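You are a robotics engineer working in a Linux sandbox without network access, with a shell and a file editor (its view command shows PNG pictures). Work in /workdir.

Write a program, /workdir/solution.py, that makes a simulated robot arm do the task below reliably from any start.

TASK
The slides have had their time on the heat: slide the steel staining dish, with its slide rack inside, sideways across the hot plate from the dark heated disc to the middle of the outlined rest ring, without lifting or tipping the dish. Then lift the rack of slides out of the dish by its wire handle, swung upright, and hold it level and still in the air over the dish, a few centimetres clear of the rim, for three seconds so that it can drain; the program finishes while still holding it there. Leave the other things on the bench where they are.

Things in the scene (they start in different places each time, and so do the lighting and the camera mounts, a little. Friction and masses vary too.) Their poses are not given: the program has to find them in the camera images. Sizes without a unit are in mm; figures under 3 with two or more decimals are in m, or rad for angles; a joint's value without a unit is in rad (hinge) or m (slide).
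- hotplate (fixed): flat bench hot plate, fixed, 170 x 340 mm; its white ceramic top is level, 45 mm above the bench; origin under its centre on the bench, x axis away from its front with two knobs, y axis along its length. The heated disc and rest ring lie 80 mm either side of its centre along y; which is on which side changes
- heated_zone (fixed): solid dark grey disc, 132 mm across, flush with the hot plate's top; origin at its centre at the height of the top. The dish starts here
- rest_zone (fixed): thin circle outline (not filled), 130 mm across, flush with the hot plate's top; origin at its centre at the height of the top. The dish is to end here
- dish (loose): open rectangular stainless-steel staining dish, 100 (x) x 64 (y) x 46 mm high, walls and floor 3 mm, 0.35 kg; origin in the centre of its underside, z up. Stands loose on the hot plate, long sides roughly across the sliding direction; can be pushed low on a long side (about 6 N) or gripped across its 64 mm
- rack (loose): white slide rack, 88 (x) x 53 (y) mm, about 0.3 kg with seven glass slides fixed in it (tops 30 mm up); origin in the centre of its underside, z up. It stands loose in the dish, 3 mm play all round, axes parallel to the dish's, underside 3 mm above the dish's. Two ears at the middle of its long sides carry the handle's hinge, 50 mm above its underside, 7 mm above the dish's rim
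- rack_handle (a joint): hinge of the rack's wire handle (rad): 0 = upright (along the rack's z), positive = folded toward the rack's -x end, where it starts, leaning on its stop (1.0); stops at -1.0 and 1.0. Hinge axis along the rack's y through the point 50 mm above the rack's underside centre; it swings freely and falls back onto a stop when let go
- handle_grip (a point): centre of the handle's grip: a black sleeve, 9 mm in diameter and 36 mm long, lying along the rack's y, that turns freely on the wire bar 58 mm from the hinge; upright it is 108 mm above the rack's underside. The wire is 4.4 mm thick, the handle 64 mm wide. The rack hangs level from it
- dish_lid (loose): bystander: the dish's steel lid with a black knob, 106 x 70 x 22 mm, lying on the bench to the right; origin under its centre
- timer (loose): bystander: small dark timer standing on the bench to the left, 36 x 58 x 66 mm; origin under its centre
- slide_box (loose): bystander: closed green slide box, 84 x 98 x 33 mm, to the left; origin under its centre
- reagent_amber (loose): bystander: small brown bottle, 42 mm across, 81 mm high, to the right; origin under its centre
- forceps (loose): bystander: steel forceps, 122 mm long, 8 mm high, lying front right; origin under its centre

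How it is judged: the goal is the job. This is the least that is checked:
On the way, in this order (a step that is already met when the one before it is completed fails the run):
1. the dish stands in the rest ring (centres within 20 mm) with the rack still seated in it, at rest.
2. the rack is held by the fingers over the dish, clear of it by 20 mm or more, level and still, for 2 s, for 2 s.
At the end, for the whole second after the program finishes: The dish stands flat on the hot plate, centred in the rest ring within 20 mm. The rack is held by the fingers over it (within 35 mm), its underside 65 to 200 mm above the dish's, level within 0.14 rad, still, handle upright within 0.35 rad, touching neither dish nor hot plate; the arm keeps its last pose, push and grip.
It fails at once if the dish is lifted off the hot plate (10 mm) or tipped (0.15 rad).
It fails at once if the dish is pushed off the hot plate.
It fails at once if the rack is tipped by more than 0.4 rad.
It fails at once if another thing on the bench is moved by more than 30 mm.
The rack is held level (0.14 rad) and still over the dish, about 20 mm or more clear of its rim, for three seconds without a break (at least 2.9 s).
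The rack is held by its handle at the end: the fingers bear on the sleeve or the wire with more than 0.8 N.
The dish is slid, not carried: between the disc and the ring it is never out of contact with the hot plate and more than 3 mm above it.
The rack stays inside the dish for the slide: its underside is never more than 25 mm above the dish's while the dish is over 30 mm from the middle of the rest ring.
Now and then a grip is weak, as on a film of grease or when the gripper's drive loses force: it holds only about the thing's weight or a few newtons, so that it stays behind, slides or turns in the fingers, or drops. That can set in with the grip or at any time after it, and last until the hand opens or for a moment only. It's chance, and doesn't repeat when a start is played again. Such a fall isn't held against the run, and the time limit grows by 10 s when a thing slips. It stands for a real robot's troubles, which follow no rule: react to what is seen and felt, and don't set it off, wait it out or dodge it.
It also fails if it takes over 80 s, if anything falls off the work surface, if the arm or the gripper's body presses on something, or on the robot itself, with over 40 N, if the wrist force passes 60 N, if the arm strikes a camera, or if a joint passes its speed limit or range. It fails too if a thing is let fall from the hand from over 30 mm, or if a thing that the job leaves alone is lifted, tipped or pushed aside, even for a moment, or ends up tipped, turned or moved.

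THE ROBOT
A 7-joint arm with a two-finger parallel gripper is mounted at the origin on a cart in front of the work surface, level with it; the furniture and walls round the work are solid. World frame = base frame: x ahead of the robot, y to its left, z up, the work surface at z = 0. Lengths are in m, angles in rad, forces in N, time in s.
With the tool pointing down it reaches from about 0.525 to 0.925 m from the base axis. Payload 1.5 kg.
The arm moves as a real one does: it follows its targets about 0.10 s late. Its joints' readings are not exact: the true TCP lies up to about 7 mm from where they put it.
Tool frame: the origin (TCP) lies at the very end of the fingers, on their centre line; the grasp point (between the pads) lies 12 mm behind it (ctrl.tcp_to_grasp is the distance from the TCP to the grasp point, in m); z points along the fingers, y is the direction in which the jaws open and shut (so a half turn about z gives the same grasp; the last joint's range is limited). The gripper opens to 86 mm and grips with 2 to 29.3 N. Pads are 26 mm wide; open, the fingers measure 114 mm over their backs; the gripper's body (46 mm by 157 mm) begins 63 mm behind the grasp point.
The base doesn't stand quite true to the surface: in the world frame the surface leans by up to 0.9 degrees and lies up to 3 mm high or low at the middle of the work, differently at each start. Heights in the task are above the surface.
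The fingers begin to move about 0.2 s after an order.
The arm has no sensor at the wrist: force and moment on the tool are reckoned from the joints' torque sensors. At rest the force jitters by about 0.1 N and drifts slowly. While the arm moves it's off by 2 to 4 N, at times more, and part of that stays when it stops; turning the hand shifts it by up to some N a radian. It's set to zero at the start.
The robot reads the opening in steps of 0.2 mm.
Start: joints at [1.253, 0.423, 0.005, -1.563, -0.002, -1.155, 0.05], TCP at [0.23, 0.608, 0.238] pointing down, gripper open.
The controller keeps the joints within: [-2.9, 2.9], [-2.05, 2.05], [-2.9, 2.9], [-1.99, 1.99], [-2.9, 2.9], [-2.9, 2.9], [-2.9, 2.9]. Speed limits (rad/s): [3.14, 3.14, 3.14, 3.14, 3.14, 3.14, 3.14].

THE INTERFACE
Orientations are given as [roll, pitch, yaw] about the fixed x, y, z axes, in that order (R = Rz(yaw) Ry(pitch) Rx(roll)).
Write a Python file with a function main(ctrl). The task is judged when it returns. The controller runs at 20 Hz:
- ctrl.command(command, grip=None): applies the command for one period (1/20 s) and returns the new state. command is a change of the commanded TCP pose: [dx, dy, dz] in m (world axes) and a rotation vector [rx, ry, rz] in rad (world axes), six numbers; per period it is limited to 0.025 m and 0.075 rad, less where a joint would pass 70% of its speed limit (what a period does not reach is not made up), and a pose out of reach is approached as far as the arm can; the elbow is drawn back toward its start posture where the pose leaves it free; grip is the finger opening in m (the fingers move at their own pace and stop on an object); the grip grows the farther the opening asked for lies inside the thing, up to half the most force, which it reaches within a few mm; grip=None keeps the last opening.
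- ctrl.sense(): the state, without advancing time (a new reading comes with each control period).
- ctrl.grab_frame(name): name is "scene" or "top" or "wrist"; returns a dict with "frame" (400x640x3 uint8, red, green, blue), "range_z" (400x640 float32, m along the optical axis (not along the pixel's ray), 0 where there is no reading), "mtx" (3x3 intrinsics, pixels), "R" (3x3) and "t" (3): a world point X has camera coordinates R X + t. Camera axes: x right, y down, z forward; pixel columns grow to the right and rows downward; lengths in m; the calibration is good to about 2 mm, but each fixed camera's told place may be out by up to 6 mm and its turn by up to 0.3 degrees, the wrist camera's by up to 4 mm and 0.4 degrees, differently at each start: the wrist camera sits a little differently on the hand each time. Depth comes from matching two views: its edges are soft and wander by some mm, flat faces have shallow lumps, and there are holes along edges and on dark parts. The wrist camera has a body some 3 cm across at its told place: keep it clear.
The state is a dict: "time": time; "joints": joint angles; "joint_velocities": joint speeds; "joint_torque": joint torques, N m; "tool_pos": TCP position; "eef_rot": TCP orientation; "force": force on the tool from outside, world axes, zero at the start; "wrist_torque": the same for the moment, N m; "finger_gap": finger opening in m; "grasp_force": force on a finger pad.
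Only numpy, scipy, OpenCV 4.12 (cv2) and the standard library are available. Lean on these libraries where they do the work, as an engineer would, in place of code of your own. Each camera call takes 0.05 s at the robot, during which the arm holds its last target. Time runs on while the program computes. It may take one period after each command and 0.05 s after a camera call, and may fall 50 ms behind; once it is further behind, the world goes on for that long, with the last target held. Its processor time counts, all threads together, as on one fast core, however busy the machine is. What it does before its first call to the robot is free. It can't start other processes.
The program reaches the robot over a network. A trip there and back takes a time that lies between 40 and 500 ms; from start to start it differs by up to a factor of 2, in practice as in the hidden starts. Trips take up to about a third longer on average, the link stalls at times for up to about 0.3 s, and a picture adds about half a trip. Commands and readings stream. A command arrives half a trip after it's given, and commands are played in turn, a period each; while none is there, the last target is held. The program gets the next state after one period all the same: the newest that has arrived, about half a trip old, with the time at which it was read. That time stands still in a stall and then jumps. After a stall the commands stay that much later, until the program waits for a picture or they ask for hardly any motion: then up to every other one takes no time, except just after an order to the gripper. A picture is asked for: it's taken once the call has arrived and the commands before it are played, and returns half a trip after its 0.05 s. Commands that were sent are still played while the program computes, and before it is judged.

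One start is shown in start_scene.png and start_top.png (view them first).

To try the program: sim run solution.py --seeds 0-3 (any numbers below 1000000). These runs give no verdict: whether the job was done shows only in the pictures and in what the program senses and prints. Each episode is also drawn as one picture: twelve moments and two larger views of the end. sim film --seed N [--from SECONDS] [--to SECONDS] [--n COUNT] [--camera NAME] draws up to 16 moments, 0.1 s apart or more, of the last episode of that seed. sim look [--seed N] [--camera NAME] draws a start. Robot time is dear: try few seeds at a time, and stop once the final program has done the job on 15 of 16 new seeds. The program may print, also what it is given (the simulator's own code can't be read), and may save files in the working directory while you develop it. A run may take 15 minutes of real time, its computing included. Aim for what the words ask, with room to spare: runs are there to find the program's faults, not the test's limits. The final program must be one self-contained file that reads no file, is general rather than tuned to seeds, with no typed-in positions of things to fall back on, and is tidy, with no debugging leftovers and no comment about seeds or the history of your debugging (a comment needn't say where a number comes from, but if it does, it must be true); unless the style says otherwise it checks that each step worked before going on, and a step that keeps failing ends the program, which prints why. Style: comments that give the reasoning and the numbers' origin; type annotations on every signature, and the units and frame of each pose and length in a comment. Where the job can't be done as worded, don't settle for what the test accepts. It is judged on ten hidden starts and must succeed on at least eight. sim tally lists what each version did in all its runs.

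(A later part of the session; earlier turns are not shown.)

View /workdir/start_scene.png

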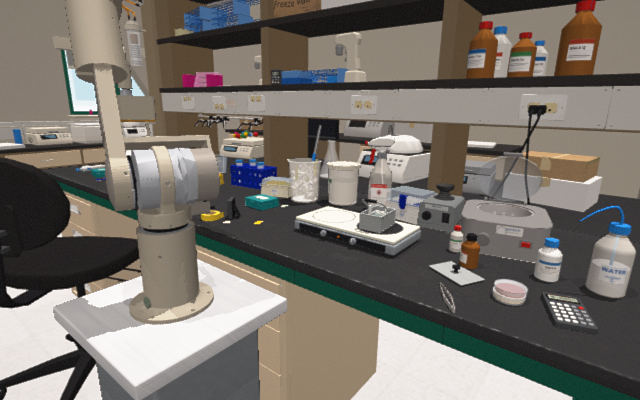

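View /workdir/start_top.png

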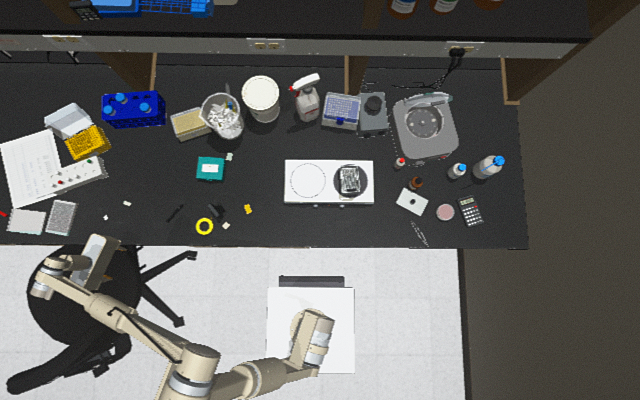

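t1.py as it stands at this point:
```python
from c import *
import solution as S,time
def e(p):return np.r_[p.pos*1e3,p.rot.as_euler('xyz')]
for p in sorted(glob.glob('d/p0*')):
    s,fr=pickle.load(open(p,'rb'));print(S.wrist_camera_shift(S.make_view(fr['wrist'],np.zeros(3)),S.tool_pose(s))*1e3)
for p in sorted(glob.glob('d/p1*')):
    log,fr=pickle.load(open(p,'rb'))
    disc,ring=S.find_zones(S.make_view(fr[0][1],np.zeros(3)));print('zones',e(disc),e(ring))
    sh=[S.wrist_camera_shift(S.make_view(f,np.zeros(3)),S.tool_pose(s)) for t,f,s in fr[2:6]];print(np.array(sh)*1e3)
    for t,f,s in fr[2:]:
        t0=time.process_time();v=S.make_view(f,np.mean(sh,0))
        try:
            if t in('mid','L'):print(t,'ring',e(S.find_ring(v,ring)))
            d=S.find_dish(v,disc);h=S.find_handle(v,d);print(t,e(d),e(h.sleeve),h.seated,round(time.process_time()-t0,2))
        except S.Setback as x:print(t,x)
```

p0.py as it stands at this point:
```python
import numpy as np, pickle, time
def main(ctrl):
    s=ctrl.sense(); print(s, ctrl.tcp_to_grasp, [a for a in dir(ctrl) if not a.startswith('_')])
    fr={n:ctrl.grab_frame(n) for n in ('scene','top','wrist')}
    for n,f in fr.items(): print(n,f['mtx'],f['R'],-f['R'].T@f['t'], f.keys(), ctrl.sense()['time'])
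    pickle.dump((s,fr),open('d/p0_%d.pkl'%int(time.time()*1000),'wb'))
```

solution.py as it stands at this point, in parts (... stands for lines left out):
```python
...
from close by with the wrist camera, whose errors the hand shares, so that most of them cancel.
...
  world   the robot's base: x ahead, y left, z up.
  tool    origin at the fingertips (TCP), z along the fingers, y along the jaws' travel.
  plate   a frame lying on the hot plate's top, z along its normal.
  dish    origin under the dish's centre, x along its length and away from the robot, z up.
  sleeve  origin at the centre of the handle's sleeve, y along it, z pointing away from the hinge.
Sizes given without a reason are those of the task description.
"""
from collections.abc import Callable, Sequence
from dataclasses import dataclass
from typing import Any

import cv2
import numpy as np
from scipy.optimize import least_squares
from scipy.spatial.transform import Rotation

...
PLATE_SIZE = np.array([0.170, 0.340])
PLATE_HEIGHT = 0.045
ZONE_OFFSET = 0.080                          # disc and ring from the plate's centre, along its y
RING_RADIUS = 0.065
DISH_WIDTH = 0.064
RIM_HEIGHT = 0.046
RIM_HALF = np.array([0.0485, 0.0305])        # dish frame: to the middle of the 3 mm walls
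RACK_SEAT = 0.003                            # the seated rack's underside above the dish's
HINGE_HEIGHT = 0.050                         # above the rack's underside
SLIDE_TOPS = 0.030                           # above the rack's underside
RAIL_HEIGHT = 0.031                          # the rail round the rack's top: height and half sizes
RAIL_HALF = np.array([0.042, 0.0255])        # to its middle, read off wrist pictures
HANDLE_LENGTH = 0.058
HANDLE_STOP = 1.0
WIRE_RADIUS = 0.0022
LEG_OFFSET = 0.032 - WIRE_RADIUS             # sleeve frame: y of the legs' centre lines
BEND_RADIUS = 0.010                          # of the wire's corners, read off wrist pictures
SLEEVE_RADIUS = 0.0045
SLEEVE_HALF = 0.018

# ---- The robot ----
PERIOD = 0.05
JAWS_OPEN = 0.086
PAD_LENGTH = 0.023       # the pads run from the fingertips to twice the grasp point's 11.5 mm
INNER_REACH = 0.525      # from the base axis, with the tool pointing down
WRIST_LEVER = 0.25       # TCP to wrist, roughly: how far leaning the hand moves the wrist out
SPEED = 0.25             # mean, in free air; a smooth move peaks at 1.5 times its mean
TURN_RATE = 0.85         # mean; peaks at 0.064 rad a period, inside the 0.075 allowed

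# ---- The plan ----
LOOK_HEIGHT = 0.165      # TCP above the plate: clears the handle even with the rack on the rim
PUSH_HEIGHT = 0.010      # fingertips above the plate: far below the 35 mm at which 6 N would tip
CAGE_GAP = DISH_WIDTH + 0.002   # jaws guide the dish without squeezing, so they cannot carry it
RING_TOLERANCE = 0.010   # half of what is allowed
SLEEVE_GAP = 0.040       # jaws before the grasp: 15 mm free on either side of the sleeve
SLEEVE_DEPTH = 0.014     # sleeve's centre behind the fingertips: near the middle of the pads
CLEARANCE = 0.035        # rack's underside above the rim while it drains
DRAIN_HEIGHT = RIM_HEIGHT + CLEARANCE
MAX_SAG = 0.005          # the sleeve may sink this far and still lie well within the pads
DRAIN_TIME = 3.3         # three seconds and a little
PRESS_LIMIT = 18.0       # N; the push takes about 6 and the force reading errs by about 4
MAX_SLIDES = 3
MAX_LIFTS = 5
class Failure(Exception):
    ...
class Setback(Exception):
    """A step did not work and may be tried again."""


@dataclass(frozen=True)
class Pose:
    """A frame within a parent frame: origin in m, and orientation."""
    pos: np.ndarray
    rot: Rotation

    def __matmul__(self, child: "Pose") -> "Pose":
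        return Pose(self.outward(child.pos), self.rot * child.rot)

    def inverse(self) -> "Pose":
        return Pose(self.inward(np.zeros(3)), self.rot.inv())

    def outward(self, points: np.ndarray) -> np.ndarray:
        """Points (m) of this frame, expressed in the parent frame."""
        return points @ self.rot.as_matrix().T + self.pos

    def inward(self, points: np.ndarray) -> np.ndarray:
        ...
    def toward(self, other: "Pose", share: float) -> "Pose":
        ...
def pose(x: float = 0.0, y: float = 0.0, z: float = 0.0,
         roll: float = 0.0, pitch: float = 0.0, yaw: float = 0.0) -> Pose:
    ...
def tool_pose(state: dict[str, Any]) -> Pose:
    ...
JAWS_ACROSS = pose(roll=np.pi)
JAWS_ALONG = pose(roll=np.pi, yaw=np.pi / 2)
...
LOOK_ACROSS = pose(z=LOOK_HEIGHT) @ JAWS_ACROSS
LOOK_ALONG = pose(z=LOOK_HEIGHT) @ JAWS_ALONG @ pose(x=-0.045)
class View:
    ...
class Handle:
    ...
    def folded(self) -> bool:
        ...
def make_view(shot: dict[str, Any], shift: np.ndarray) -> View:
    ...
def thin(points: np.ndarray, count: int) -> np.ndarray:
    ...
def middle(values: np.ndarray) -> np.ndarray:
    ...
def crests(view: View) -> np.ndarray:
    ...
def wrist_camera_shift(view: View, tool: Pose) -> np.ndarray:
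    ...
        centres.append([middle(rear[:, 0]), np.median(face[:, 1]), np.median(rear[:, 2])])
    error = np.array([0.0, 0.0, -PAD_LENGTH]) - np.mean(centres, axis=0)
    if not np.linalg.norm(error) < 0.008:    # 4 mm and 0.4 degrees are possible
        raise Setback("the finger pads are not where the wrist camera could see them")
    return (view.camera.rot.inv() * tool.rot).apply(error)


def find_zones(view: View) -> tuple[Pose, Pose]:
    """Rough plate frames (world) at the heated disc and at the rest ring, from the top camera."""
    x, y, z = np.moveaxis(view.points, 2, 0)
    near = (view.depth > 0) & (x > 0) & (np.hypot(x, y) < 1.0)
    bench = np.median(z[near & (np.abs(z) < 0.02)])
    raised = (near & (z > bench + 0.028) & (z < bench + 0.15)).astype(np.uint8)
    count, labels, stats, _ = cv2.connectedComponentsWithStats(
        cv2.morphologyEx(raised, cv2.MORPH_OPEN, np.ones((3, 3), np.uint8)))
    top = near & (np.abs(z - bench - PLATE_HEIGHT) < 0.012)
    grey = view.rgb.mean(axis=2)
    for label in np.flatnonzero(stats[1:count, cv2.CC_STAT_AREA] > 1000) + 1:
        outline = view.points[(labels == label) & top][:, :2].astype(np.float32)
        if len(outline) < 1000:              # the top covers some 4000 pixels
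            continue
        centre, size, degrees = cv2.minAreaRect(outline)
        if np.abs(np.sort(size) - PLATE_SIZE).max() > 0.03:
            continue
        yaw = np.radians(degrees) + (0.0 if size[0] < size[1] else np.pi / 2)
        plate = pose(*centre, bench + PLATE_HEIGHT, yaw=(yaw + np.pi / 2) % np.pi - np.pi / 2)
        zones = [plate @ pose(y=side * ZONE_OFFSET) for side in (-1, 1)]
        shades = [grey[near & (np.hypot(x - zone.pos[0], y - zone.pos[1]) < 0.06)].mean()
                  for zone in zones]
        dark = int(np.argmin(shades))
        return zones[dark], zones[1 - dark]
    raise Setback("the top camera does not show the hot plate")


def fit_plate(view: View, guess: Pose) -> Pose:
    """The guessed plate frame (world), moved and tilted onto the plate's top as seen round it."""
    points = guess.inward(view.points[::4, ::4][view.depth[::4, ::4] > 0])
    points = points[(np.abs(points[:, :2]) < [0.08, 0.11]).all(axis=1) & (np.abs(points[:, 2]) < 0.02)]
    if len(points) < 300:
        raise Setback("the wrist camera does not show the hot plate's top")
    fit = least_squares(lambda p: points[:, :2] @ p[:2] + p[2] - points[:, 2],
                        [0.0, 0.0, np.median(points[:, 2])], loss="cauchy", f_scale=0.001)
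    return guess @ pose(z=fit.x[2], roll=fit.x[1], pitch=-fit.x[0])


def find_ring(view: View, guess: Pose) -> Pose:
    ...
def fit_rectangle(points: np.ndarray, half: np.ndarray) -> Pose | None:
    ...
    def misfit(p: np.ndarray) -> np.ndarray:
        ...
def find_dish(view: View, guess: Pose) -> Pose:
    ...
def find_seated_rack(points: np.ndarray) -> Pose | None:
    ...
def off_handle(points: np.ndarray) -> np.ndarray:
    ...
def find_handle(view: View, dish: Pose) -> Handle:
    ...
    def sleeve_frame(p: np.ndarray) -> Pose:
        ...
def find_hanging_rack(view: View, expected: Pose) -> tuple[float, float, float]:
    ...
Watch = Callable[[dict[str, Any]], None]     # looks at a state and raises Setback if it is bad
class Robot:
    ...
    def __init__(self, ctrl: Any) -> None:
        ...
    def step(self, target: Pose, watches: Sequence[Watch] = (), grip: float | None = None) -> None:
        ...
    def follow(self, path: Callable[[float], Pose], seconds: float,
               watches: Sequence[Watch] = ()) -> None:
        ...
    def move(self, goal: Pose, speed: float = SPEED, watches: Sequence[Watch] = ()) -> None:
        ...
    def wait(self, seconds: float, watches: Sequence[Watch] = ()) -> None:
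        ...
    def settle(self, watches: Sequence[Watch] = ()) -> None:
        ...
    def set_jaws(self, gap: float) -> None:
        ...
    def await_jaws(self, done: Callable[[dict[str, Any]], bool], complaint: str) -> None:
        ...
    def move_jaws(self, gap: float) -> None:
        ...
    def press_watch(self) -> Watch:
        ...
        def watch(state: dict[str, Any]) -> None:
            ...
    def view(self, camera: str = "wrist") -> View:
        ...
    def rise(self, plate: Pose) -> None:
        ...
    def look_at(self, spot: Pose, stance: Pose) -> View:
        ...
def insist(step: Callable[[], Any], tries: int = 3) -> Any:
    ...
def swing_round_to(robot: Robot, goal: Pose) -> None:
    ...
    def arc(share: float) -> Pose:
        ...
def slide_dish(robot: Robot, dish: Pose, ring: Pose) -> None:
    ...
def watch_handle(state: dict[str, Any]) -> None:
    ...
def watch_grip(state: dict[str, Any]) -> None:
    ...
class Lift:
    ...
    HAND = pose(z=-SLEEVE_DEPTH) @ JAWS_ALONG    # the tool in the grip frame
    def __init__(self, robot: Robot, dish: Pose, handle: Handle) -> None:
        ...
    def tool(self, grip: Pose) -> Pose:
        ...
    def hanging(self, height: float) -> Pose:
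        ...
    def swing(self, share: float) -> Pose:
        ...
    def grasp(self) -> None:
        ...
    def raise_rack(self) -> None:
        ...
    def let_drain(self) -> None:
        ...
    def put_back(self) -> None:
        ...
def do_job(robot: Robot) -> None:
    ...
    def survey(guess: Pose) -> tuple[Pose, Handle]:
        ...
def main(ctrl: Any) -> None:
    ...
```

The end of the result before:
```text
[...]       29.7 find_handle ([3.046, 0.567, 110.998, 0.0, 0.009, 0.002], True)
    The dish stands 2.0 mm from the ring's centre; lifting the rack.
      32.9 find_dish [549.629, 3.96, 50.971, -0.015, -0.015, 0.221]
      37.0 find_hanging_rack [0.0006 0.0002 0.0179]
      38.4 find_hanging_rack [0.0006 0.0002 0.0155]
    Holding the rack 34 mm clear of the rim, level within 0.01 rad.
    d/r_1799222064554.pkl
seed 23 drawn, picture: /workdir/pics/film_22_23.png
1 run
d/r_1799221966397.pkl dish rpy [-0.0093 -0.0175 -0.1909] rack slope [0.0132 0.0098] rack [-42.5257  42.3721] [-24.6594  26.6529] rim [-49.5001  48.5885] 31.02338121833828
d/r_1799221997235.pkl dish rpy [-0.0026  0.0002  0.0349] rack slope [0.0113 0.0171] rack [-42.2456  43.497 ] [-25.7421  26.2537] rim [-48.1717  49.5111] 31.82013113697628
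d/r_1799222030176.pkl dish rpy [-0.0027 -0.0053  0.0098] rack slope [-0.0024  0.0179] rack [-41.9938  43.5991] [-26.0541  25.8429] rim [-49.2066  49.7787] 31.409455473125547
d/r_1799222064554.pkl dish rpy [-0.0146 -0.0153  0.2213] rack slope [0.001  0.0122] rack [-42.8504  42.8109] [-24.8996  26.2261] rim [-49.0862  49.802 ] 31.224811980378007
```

```bash
cd /workdir; sim film --seed 22 --from 25.3 --to 26.4 --n 12 --camera wrist; sed -n '/^# -* Moving/,$p' solution.py; awk 'length>105' solution.py
```

View /workdir/pics/part_4_22.png

```text
picture: /workdir/pics/part_4_22.png
# ---------------------------------------------------------------- Moving

Watch = Callable[[dict[str, Any]], None]     # looks at a state and raises Setback if it is bad


class Robot:
    """Streams smooth tool motions and takes pictures. All poses are the tool's, in the world."""

    def __init__(self, ctrl: Any) -> None:
        self.ctrl = ctrl
        self.state: dict[str, Any] = ctrl.sense()
        self.target = tool_pose(self.state)  # where the commands sent so far lead
        self.camera_shift = np.zeros(3)      # m, wrist camera frame

    def step(self, target: Pose, watches: Sequence[Watch] = (), grip: float | None = None) -> None:
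        """Spend one period going to a nearby pose."""
        turn = (target.rot * self.target.rot.inv()).as_rotvec()
        self.state = self.ctrl.command(np.r_[target.pos - self.target.pos, turn], grip)
        self.target = target
        for watch in watches:
            watch(self.state)

    def follow(self, path: Callable[[float], Pose], seconds: float,
               watches: Sequence[Watch] = ()) -> None:
        """Run along path(0..1), starting and ending at rest."""
        for t in np.linspace(0, 1, int(np.ceil(seconds / PERIOD)) + 1)[1:]:
            self.step(path(t * t * (3 - 2 * t)), watches)

    def move(self, goal: Pose, speed: float = SPEED, watches: Sequence[Watch] = ()) -> None:
        """Go straight to a pose at a mean speed (m/s)."""
        start = self.target
        seconds = max(np.linalg.norm(goal.pos - start.pos) / speed,
                      (goal.rot * start.rot.inv()).magnitude() / TURN_RATE, 0.5)
        self.follow(lambda share: start.toward(goal, share), seconds, watches)

    def wait(self, seconds: float, watches: Sequence[Watch] = ()) -> None:
        for _ in range(round(seconds / PERIOD)):
            self.step(self.target, watches)

    def settle(self, watches: Sequence[Watch] = ()) -> None:
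        """Wait until the readings, which come late, show the arm at rest at its target."""
        # Judged at the tool, since the elbow drifts on by itself, and by the readings' own times,
        # since they stand still while the link stalls.
        before = self.state
        for _ in range(60):                  # 3 s covers the slowest trip with a stall in it
            self.step(self.target, watches)
            if self.state["time"] - before["time"] < 0.09:
                continue
            tool = tool_pose(self.state)
            if (np.linalg.norm(tool.pos - before["tool_pos"]) < 0.001
                    and np.linalg.norm(tool.pos - self.target.pos) < 0.004
                    and (tool.rot * self.target.rot.inv()).magnitude() < 0.015):
                return
            before = self.state
        raise Setback("the arm does not come to rest at its target")

    def set_jaws(self, gap: float) -> None:
        """Order an opening (m) without waiting for it."""
        self.step(self.target, grip=gap)

    def await_jaws(self, done: Callable[[dict[str, Any]], bool], complaint: str) -> None:
        for _ in range(60):                  # 3 s: the fingers' full travel and the slowest trip
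            if done(self.state):
                return
            self.step(self.target)
        raise Setback(complaint)

    def move_jaws(self, gap: float) -> None:
        """Order an opening (m) and wait for it."""
        self.set_jaws(gap)
        self.await_jaws(lambda s: abs(s["finger_gap"] - gap) < 0.002, "the fingers are blocked")

    def press_watch(self) -> Watch:
        """A watch for unexpected contact, relative to now because the force reading drifts."""
        before = np.array(self.state["force"])

        def watch(state: dict[str, Any]) -> None:
            if np.linalg.norm(state["force"] - before) > PRESS_LIMIT:
                raise Setback("the hand presses on something")
        return watch

    def view(self, camera: str = "wrist") -> View:
        shift = self.camera_shift if camera == "wrist" else np.zeros(3)
        return make_view(self.ctrl.grab_frame(camera), shift)

    def rise(self, plate: Pose) -> None:
        """Go straight up to the looking height over a plate frame (world)."""
        x, y, z = plate.inward(self.target.pos)
        if z < LOOK_HEIGHT - 0.01:
            self.move(Pose(plate.outward(np.array([x, y, LOOK_HEIGHT])), self.target.rot), 0.15)

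    def look_at(self, spot: Pose, stance: Pose) -> View:
        """Take a wrist picture over a plate frame (world), with the tool at a stance in it."""
        self.rise(spot)
        self.move(spot @ stance)
        self.settle()
        return self.view()


def insist(step: Callable[[], Any], tries: int = 3) -> Any:
    """The result of a step that can simply be repeated, such as a measurement."""
    for _ in range(tries - 1):
        try:
            return step()
        except Setback as setback:
            print(f"Again, because {setback}.")
    try:
        return step()
    except Setback as setback:
        raise Failure(f"{tries} times in a row, {setback}") from None


# ---------------------------------------------------------------- The job

def swing_round_to(robot: Robot, goal: Pose) -> None:
    """Travel to a tool pose (world) on an arc about the base; a chord would be out of reach."""
    start = robot.target
    radii = [np.hypot(*end.pos[:2]) for end in (start, goal)]

    def arc(share: float) -> Pose:
        chord = start.toward(goal, share)
        stretch = np.interp(share, [0, 1], radii) / np.hypot(*chord.pos[:2])
        return Pose(chord.pos * [stretch, stretch, 1.0], chord.rot)

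    robot.follow(arc, max(np.linalg.norm(goal.pos - start.pos) / SPEED,
                          (goal.rot * start.rot.inv()).magnitude() / TURN_RATE))


def slide_dish(robot: Robot, dish: Pose, ring: Pose) -> None:
    """Straddle the dish low down and guide it to the ring's centre (both frames in the world)."""
    way = dish.inward(ring.pos)
    # One pad pushes and the other keeps the dish from turning. That only serves across the dish:
    # a correction along it needs a light pinch, and is too short to raise the dish.
    gap = CAGE_GAP if abs(way[0]) < 0.5 * abs(way[1]) else DISH_WIDTH - 0.002
    lag = max(gap - DISH_WIDTH, 0.0) / 2 * np.sign(way[1])
    straddle = pose(z=PUSH_HEIGHT) @ JAWS_ACROSS
    robot.set_jaws(JAWS_OPEN)
    robot.move(dish @ pose(z=LOOK_HEIGHT - 0.04) @ JAWS_ACROSS)
    robot.move_jaws(JAWS_OPEN)
    watches = [robot.press_watch()]
    try:
        robot.move(dish @ pose(z=RIM_HEIGHT + 0.015) @ JAWS_ACROSS, 0.12, watches)
        robot.move(dish @ straddle, 0.05, watches)
        robot.settle(watches)
        robot.set_jaws(gap)
        robot.await_jaws(lambda s: s["finger_gap"] < CAGE_GAP + 0.002, "the jaws are blocked")
        robot.move(dish @ pose(way[0], way[1] + lag, way[2]) @ straddle, 0.04, watches)
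        robot.settle(watches)
    finally:
        robot.move_jaws(JAWS_OPEN)


def watch_handle(state: dict[str, Any]) -> None:
    """Raise if the jaws have shut further than even the bare wire would let them."""
    if state["finger_gap"] < 0.003:
        raise Setback("the handle is not in the fingers")


def watch_grip(state: dict[str, Any]) -> None:
    """Raise unless the pads bear on the sleeve with a fair part of their usual 14.6 N."""
    watch_handle(state)
    if abs(state["finger_gap"] - 2 * SLEEVE_RADIUS) > 0.003:
        raise Setback("the sleeve is not squarely between the pads")
    if state["grasp_force"] < 5.0:
        raise Setback("the grip has gone weak")


class Lift:
    """One try at raising the rack by its handle.

    The motion is planned for the 'grip' frame, given in the dish frame: origin at the sleeve's
    centre, y along the sleeve, z up the middle of the hand.
    """

    HAND = pose(z=-SLEEVE_DEPTH) @ JAWS_ALONG    # the tool in the grip frame

    def __init__(self, robot: Robot, dish: Pose, handle: Handle) -> None:
        self.robot, self.dish, self.handle = robot, dish, handle
        self.hinge = handle.sleeve @ pose(z=-HANDLE_LENGTH)
        up = handle.sleeve.rot.inv().apply([0.0, 0.0, 1.0])
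        self.to_upright = float(np.arctan2(up[0], up[2]))    # rad about the hinge
        # A sleeve folded toward the robot can lie inside the reach of a vertical hand. It turns
        # freely, so the hand may lean about it to bring the wrist farther out.
        shortfall = INNER_REACH - np.hypot(*dish.outward(handle.sleeve.pos)[:2])
        self.lean = float(np.clip(shortfall / WRIST_LEVER, 0.0, 0.3))
        self.raised = False  # whether the rack may be off its seat
        self.sag = 0.0       # m that the sleeve was last seen to have sunk in the fingers

    def tool(self, grip: Pose) -> Pose:
        """The tool in the world for a grip frame in the dish frame."""
        return self.dish @ grip @ self.HAND

    def hanging(self, height: float) -> Pose:
        """The tool (world) with the rack centred and its underside at a height (m, dish frame)."""
        return self.tool(pose(z=height + HINGE_HEIGHT + HANDLE_LENGTH))

    def swing(self, share: float) -> Pose:
        """The tool (world) with the handle a share of the way from where it lay to upright."""
        return self.tool(self.hinge @ pose(pitch=share * self.to_upright) @ pose(z=HANDLE_LENGTH)
                         @ pose(pitch=(1 - share) * (self.to_upright + self.lean)))

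    def grasp(self) -> None:
        robot, goal = self.robot, self.swing(0.0)
        robot.set_jaws(SLEEVE_GAP)
        robot.move(goal @ pose(z=-0.04), 0.12)
        robot.move_jaws(SLEEVE_GAP)
        watches = [robot.press_watch()]
        robot.move(goal, 0.05, watches)
        robot.settle(watches)
        robot.set_jaws(0.0)
        robot.await_jaws(lambda s: s["finger_gap"] < 0.012, "the jaws do not close on the sleeve")
        robot.wait(0.3)                      # for the force to build up
        watch_grip(robot.state)

    def raise_rack(self) -> None:
        """Swing the handle upright and lift.

        The rack rises centred on the dish: it then does not rub, and if it slips it falls back
        into the dish instead of toppling on the rim.
        """
        robot = self.robot
        watches = [watch_grip, robot.press_watch()]
        robot.follow(self.swing, 0.5 + 1.7 * abs(self.to_upright), watches)
        if self.handle.seated:
            # The swing can drag the dish by about as much as the rack's 3 mm of play.
            robot.settle(watches)
            self.dish = find_dish(robot.view(), self.dish)
            robot.step(robot.target, watches)
            self.raised = True
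            robot.move(self.hanging(RACK_SEAT + 0.008), 0.012, watches)
            robot.move(self.hanging(DRAIN_HEIGHT), 0.035, watches)
        else:
            self.raised = True
            free = np.r_[self.hinge.pos[:2], DRAIN_HEIGHT + HINGE_HEIGHT + HANDLE_LENGTH]
            robot.move(self.tool(pose(*free)), 0.03, watches)
            robot.move(self.hanging(DRAIN_HEIGHT), 0.01, watches)
        robot.settle(watches)

    def let_drain(self) -> None:
        """Return once pictures and fingers have shown the rack still and level for DRAIN_TIME."""
        robot = self.robot
        expected = self.dish @ pose(z=DRAIN_HEIGHT)
        since, hung = np.inf, np.full(2, np.inf)     # s; sag and sway (m) at that time
        deadline = robot.state["time"] + 3 * DRAIN_TIME
        while robot.state["time"] < deadline:
            self.sag, sway, tilt = find_hanging_rack(robot.view(), expected)
            robot.wait(0.1, [watch_grip])
            if self.sag > MAX_SAG:
                raise Setback("the sleeve is sliding down the pads")
            if tilt > 0.1:                   # 0.14 is allowed
                raise Setback("the rack hangs askew")
            if np.abs(hung - [self.sag, sway]).max() > 0.002:    # it moved: the time starts anew
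                since, hung = robot.state["time"], np.array([self.sag, sway])
            if robot.state["time"] - since >= DRAIN_TIME:
                print(f"Holding the rack {1000 * (CLEARANCE - self.sag):.0f} mm clear of the rim, "
                      f"level within {tilt:.2f} rad.")
                return
        raise Setback("the rack does not hang still")

    def put_back(self) -> None:
        """Let go, but first lower the rack into the dish if it still hangs from the fingers."""
        robot = self.robot
        try:
            if self.raised:
                watch_handle(robot.state)
                watches = [watch_handle, robot.press_watch()]
                robot.move(self.hanging(RACK_SEAT + self.sag), 0.035, watches)
                robot.settle(watches)
        except Setback as setback:
            print(f"Letting go, because {setback}.")
        robot.move_jaws(SLEEVE_GAP)


def do_job(robot: Robot) -> None:
    robot.camera_shift = insist(lambda: wrist_camera_shift(robot.view(), robot.target))
    disc, ring = insist(lambda: find_zones(robot.view("top")))
    swing_round_to(robot, ring @ LOOK_ACROSS)
    ring = insist(lambda: find_ring(robot.look_at(ring, LOOK_ACROSS), ring))
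    dish = insist(lambda: find_dish(robot.look_at(disc, LOOK_ACROSS), disc))

    def survey(guess: Pose) -> tuple[Pose, Handle]:
        view = robot.look_at(guess, LOOK_ALONG)
        found = find_dish(view, guess)
        return found, find_handle(view, found)

    slides = lifts = 0
    handle: Handle | None = None
    while True:
        miss = float(np.hypot(*ring.inward(dish.pos)[:2]))
        if handle is None or (miss > RING_TOLERANCE and handle.folded()):
            if slides == MAX_SLIDES:
                raise Failure(f"the dish is still {1000 * miss:.0f} mm from the ring's centre")
            slides += 1
            try:
                slide_dish(robot, dish, ring)
            except Setback as setback:
                print(f"The slide stopped, because {setback}.")
            # The dish is under the hand, wherever the slide ended.
            dish = dish @ pose(*dish.inward(robot.target.pos)[:2])
        else:
            if miss > 2 * RING_TOLERANCE:
                raise Failure("the dish is out of the ring, and the handle is in the way of a slide")
            if lifts == MAX_LIFTS:
                raise Failure(f"the rack could not be held in {MAX_LIFTS} tries")
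            lifts += 1
            print(f"The dish stands {1000 * miss:.1f} mm from the ring's centre; lifting the rack.")
            lift = Lift(robot, dish, handle)
            try:
                lift.grasp()
                lift.raise_rack()
                lift.let_drain()
                return
            except Setback as setback:
                print(f"The lift stopped, because {setback}.")
                lift.put_back()
        dish, handle = insist(lambda: survey(dish))


def main(ctrl: Any) -> None:
    try:
        do_job(Robot(ctrl))
    except (Failure, Setback) as reason:
        print(f"Giving up: {reason}.")
```

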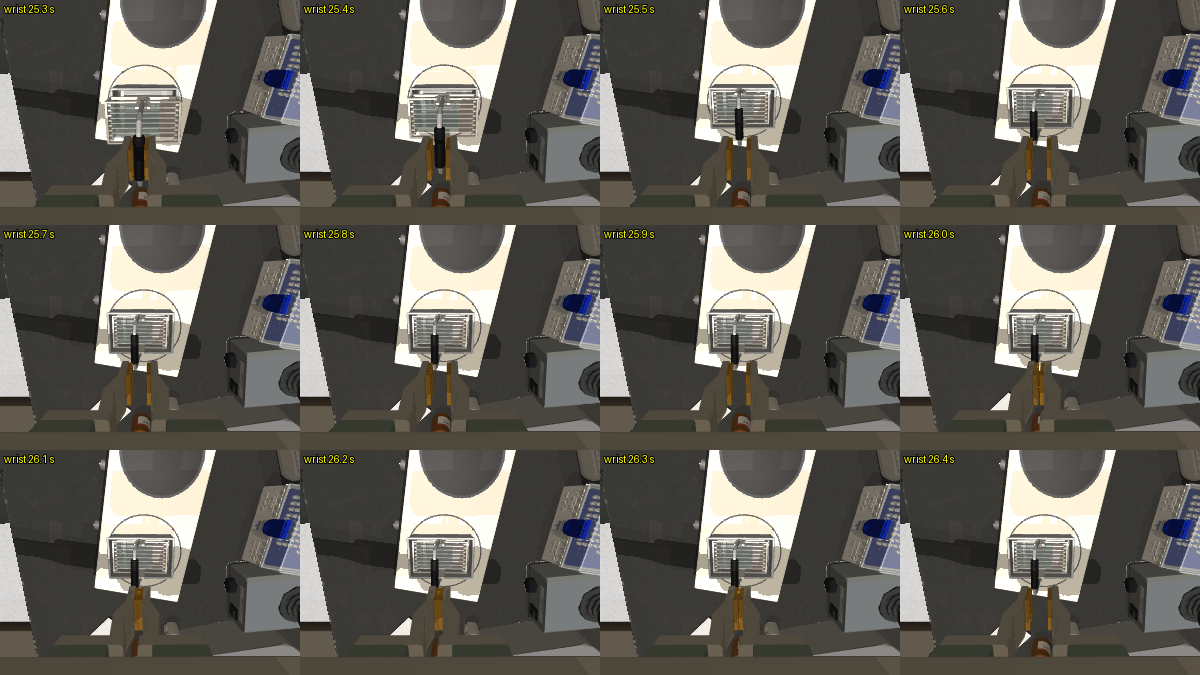

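```bash
cd /workdir; python3 - <<'E'
s=open('solution.py').read()
def rep(a,b):
    global s
    assert s.count(a)==1,a
    s=s.replace(a,b)
def cut(a,b,n):
    global s
    i=s.index(a);j=s.index(b,i);s=s[:i]+n+s[j:]
rep('''        raise Setback("the arm does not come''','''        self.target = tool_pose(self.state)  # motion that was not reached is not made up
        raise Setback("the arm does not come''')
rep("The swing can drag the dish by about as much as the rack's 3 mm of play.","The swing may have dragged the dish, and the rack has only 3 mm of play in it.")
rep("TCP to wrist, roughly: how far leaning the hand moves the wrist out","TCP to wrist, a rough guess: how far leaning the hand moves the wrist")
rep("far below the 35 mm at which 6 N would tip","6 N would tip the 0.65 kg at about 34 mm")
rep('''    rot: Rotation

    def __matmul__(self, child: "Pose") -> "Pose":
        return Pose(self.outward(child.pos), self.rot * child.rot)

    def inverse(self) -> "Pose":
        return Pose(self.inward(np.zeros(3)), self.rot.inv())
''','''    rot: Rotation

    def __matmul__(self, child: "Pose") -> "Pose":
        """A pose given in this frame, expressed in the parent frame."""
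        return Pose(self.outward(child.pos), self.rot * child.rot)
''')
cut('def find_zones','def fit_plate','''def blobs(mask: np.ndarray, least: int) -> Iterator[np.ndarray]:
    """Masks of the connected regions that have at least so many pixels."""
    _, labels, stats, _ = cv2.connectedComponentsWithStats(
        cv2.morphologyEx(mask.astype(np.uint8), cv2.MORPH_OPEN, np.ones((3, 3), np.uint8)))
    for label in np.flatnonzero(stats[1:, cv2.CC_STAT_AREA] >= least) + 1:
        yield labels == label


def find_zones(view: View) -> tuple[Pose, Pose]:
    """Rough plate frames (world) at the heated disc and at the rest ring, from the top camera."""
    x, y, z = np.moveaxis(view.points, 2, 0)
    near = (view.depth > 0) & (x > 0) & (np.hypot(x, y) < 1.0)     # within the arm's reach
    bench = np.median(z[near & (np.abs(z) < 0.02)])
    raised = near & (z > bench + 0.028) & (z < bench + 0.15)
    top = near & (np.abs(z - bench - PLATE_HEIGHT) < 0.012)
    grey = view.rgb.mean(axis=2)
    # Height alone works in any light; whiteness parts the plate from a neighbour that touches it.
    # The plate's top covers some 4000 pixels.
    for blob in chain(blobs(raised, 1000), blobs(top & (grey > 150), 1000)):
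        if np.count_nonzero(blob & top) < 1000:
            continue
        centre, size, degrees = cv2.minAreaRect(view.points[blob & top][:, :2].astype(np.float32))
        if np.abs(np.sort(size) - PLATE_SIZE).max() > 0.03:
            continue
        yaw = np.radians(degrees) + (0.0 if size[0] < size[1] else np.pi / 2)
        plate = pose(*centre, bench + PLATE_HEIGHT, yaw=(yaw + np.pi / 2) % np.pi - np.pi / 2)
        zones = [plate @ pose(y=side * ZONE_OFFSET) for side in (-1, 1)]
        shades = [grey[near & (np.hypot(x - zone.pos[0], y - zone.pos[1]) < 0.06)].mean()
                  for zone in zones]
        dark = int(np.argmin(shades))
        return zones[dark], zones[1 - dark]
    raise Setback("the top camera does not show the hot plate")


''')
rep('import Callable, Sequence\nfrom dataclasses import dataclass\n','import Callable, Iterator, Sequence\nfrom dataclasses import dataclass\nfrom itertools import chain\n')
rep('''def do_job(robot: Robot) -> None:
''','''def do_job(robot: Robot) -> None:
    """Look, then slide or lift as the scene calls for, until the rack has drained.

    The disc, ring and dish frames are in the world.
    """
''')
rep('''    def await_jaws(self, done: Callable[[dict[str, Any]], bool], complaint: str) -> None:
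''','''    def await_jaws(self, done: Callable[[dict[str, Any]], bool], complaint: str) -> None:
        """Hold still until the state is as wanted."""
''')
rep('''    def grasp(self) -> None:
''','''    def grasp(self) -> None:
        """Come down along the fingers from 40 mm away, and close on the sleeve."""
''')
open('solution.py','w').write(s)
E
python3 t1.py | grep zones
python3 - <<'E'
s=open('/workdir/solution.py').read()
open('/workdir/p3.py','w').write(s+'''
def main(ctrl):
    r=Robot(ctrl);u=pose(yaw=1.209)
    r.move(u@pose(.505,0,.2)@JAWS_ACROSS);r.move(u@pose(.505,0,.105)@JAWS_ACROSS,.12);r.move(u@pose(.505,0,.052)@JAWS_ACROSS,.05);r.settle()
    print(r.state['time'],r.state['tool_pos']-r.target.pos,r.state['joints'])
''')
E
sim run p3.py --seeds 0; sim run solution.py --seeds 100-115
```

```text
zones [544.7725 -95.8768  51.3834   0.       0.       0.075 ] [532.7795  63.6731  51.3834   0.       0.       0.075 ]
zones [558.9822   8.5803  44.2101   0.       0.       0.2098] [525.6589 165.0717  44.2101   0.       0.       0.2098]
zones [ 523.1276 -114.9325   49.1071    0.        0.       -0.1961] [554.3013  42.0012  49.1071   0.       0.      -0.1961]
seed 0: ran (4.06 s)
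  peaks (forces smoothed over 0.04 s; joint_speed as a share of its limit): {'wrist_N': 1.37, 'joint_speed': 0.27}
  printed:
    2.675 [0.0005142  0.0014375  0.00148593] [ 1.59168308  0.514055   -0.39131219 -1.98771709  0.29794178 -0.69154262
     -0.19416044]
seed 0 drawn, picture: /workdir/pics/film_23_0.png
1 run
seed 100: ran (29.07 s, 0.09 s of it while the program computed)
  peaks (forces smoothed over 0.04 s; joint_speed as a share of its limit): {'wrist_N': 3.11, 'joint_speed': 0.4}
  printed:
    The dish stands 2.9 mm from the ring's centre; lifting the rack.
    Holding the rack 35 mm clear of the rim, level within 0.01 rad.
seed 101: ran (29.73 s, 0.12 s of it while the program computed)
  peaks (forces smoothed over 0.04 s; joint_speed as a share of its limit): {'wrist_N': 2.91, 'joint_speed': 0.41}
  printed:
    The dish stands 1.4 mm from the ring's centre; lifting the rack.
    Holding the rack 34 mm clear of the rim, level within 0.02 rad.
seed 102: ran (28.6 s, 0.06 s of it while the program computed)
  peaks (forces smoothed over 0.04 s; joint_speed as a share of its limit): {'wrist_N': 2.68, 'joint_speed': 0.41}
  printed:
    The dish stands 0.0 mm from the ring's centre; lifting the rack.
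    Holding the rack 35 mm clear of the rim, level within 0.02 rad.
seed 103: ran (29.27 s, 0.11 s of it while the program computed)
  peaks (forces smoothed over 0.04 s; joint_speed as a share of its limit): {'wrist_N': 2.93, 'joint_speed': 0.4}
  printed:
    The dish stands 1.1 mm from the ring's centre; lifting the rack.
    Holding the rack 34 mm clear of the rim, level within 0.02 rad.
seed 104: ran (1.8 s)
  peaks (forces smoothed over 0.04 s; joint_speed as a share of its limit): {'wrist_N': 0.09, 'joint_speed': 0.0}
  printed:
    Again, because the wrist camera does not see both finger pads.
    Again, because the wrist camera does not see both finger pads.
    Giving up: 3 times in a row, the wrist camera does not see both finger pads.
seed 105: ran (30.12 s, 0.13 s of it while the program computed)
  peaks (forces smoothed over 0.04 s; joint_speed as a share of its limit): {'wrist_N': 3.33, 'joint_speed': 0.4}
  printed:
    The dish stands 1.0 mm from the ring's centre; lifting the rack.
    Holding the rack 35 mm clear of the rim, level within 0.01 rad.
seed 106: ran (1.87 s)
  peaks (forces smoothed over 0.04 s; joint_speed as a share of its limit): {'wrist_N': 0.03, 'joint_speed': 0.0}
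  printed:
    Again, because the wrist camera does not see both finger pads.
    Again, because the wrist camera does not see both finger pads.
    Giving up: 3 times in a row, the wrist camera does not see both finger pads.
seed 107: ran (29.47 s, 0.1 s of it while the program computed)
  peaks (forces smoothed over 0.04 s; joint_speed as a share of its limit): {'wrist_N': 3.23, 'joint_speed': 0.4}
  printed:
    The dish stands 0.8 mm from the ring's centre; lifting the rack.
    Holding the rack 34 mm clear of the rim, level within 0.02 rad.
seed 108: ran (1.84 s)
  peaks (forces smoothed over 0.04 s; joint_speed as a share of its limit): {'wrist_N': 0.08, 'joint_speed': 0.0}
  printed:
    Again, because the wrist camera does not see both finger pads.
    Again, because the wrist camera does not see both finger pads.
    Giving up: 3 times in a row, the wrist camera does not see both finger pads.
seed 109: ran (29.14 s, 0.11 s of it while the program computed)
  peaks (forces smoothed over 0.04 s; joint_speed as a share of its limit): {'wrist_N': 2.87, 'joint_speed': 0.41}
  printed:
    The dish stands 1.9 mm from the ring's centre; lifting the rack.
    Holding the rack 34 mm clear of the rim, level within 0.01 rad.
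seed 110: ran (29.47 s, 0.08 s of it while the program computed)
  peaks (forces smoothed over 0.04 s; joint_speed as a share of its limit): {'wrist_N': 3.1, 'joint_speed': 0.4}
  printed:
    The dish stands 1.5 mm from the ring's centre; lifting the rack.
    Holding the rack 34 mm clear of the rim, level within 0.02 rad.
seed 111: ran (29.48 s, 0.12 s of it while the program computed)
  peaks (forces smoothed over 0.04 s; joint_speed as a share of its limit): {'wrist_N': 3.09, 'joint_speed': 0.4}
  printed:
    The dish stands 1.3 mm from the ring's centre; lifting the rack.
    Holding the rack 34 mm clear of the rim, level within 0.01 rad.
seed 112: ran (29.75 s, 0.12 s of it while the program computed)
  peaks (forces smoothed over 0.04 s; joint_speed as a share of its limit): {'wrist_N': 3.85, 'joint_speed': 0.4}
  printed:
    The dish stands 0.7 mm from the ring's centre; lifting the rack.
    Holding the rack 35 mm clear of the rim, level within 0.01 rad.
seed 113: ran (29.25 s, 0.07 s of it while the program computed)
  peaks (forces smoothed over 0.04 s; joint_speed as a share of its limit): {'wrist_N': 3.12, 'joint_speed': 0.41}
  printed:
    The dish stands 1.5 mm from the ring's centre; lifting the rack.
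    Holding the rack 35 mm clear of the rim, level within 0.01 rad.
seed 114: ran (29.03 s, 0.08 s of it while the program computed)
  peaks (forces smoothed over 0.04 s; joint_speed as a share of its limit): {'wrist_N': 3.75, 'joint_speed': 0.41}
  printed:
    The dish stands 0.6 mm from the ring's centre; lifting the rack.
    Holding the rack 34 mm clear of the rim, level within 0.02 rad.
seed 115: ran (29.17 s, 0.1 s of it while the program computed)
  peaks (forces smoothed over 0.04 s; joint_speed as a share of its limit): {'wrist_N': 2.78, 'joint_speed': 0.41}
  printed:
    The dish stands 1.5 mm from the ring's centre; lifting the rack.
    Holding the rack 34 mm clear of the rim, level within 0.01 rad.
seed 100 drawn, picture: /workdir/pics/film_39_100.png
seed 101 drawn, picture: /workdir/pics/film_39_101.png
seed 102 drawn, picture: /workdir/pics/film_39_102.png
seed 103 drawn, picture: /workdir/pics/film_39_103.png
seed 105 drawn, picture: /workdir/pics/film_39_105.png
seed 107 drawn, picture: /workdir/pics/film_39_107.png
seed 109 drawn, picture: /workdir/pics/film_39_109.png
seed 110 drawn, picture: /workdir/pics/film_39_110.png
seed 111 drawn, picture: /workdir/pics/film_39_111.png
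seed 112 drawn, picture: /workdir/pics/film_39_112.png
seed 113 drawn, picture: /workdir/pics/film_39_113.png
seed 114 drawn, picture: /workdir/pics/film_39_114.png
seed 115 drawn, picture: /workdir/pics/film_39_115.png
16 run
```

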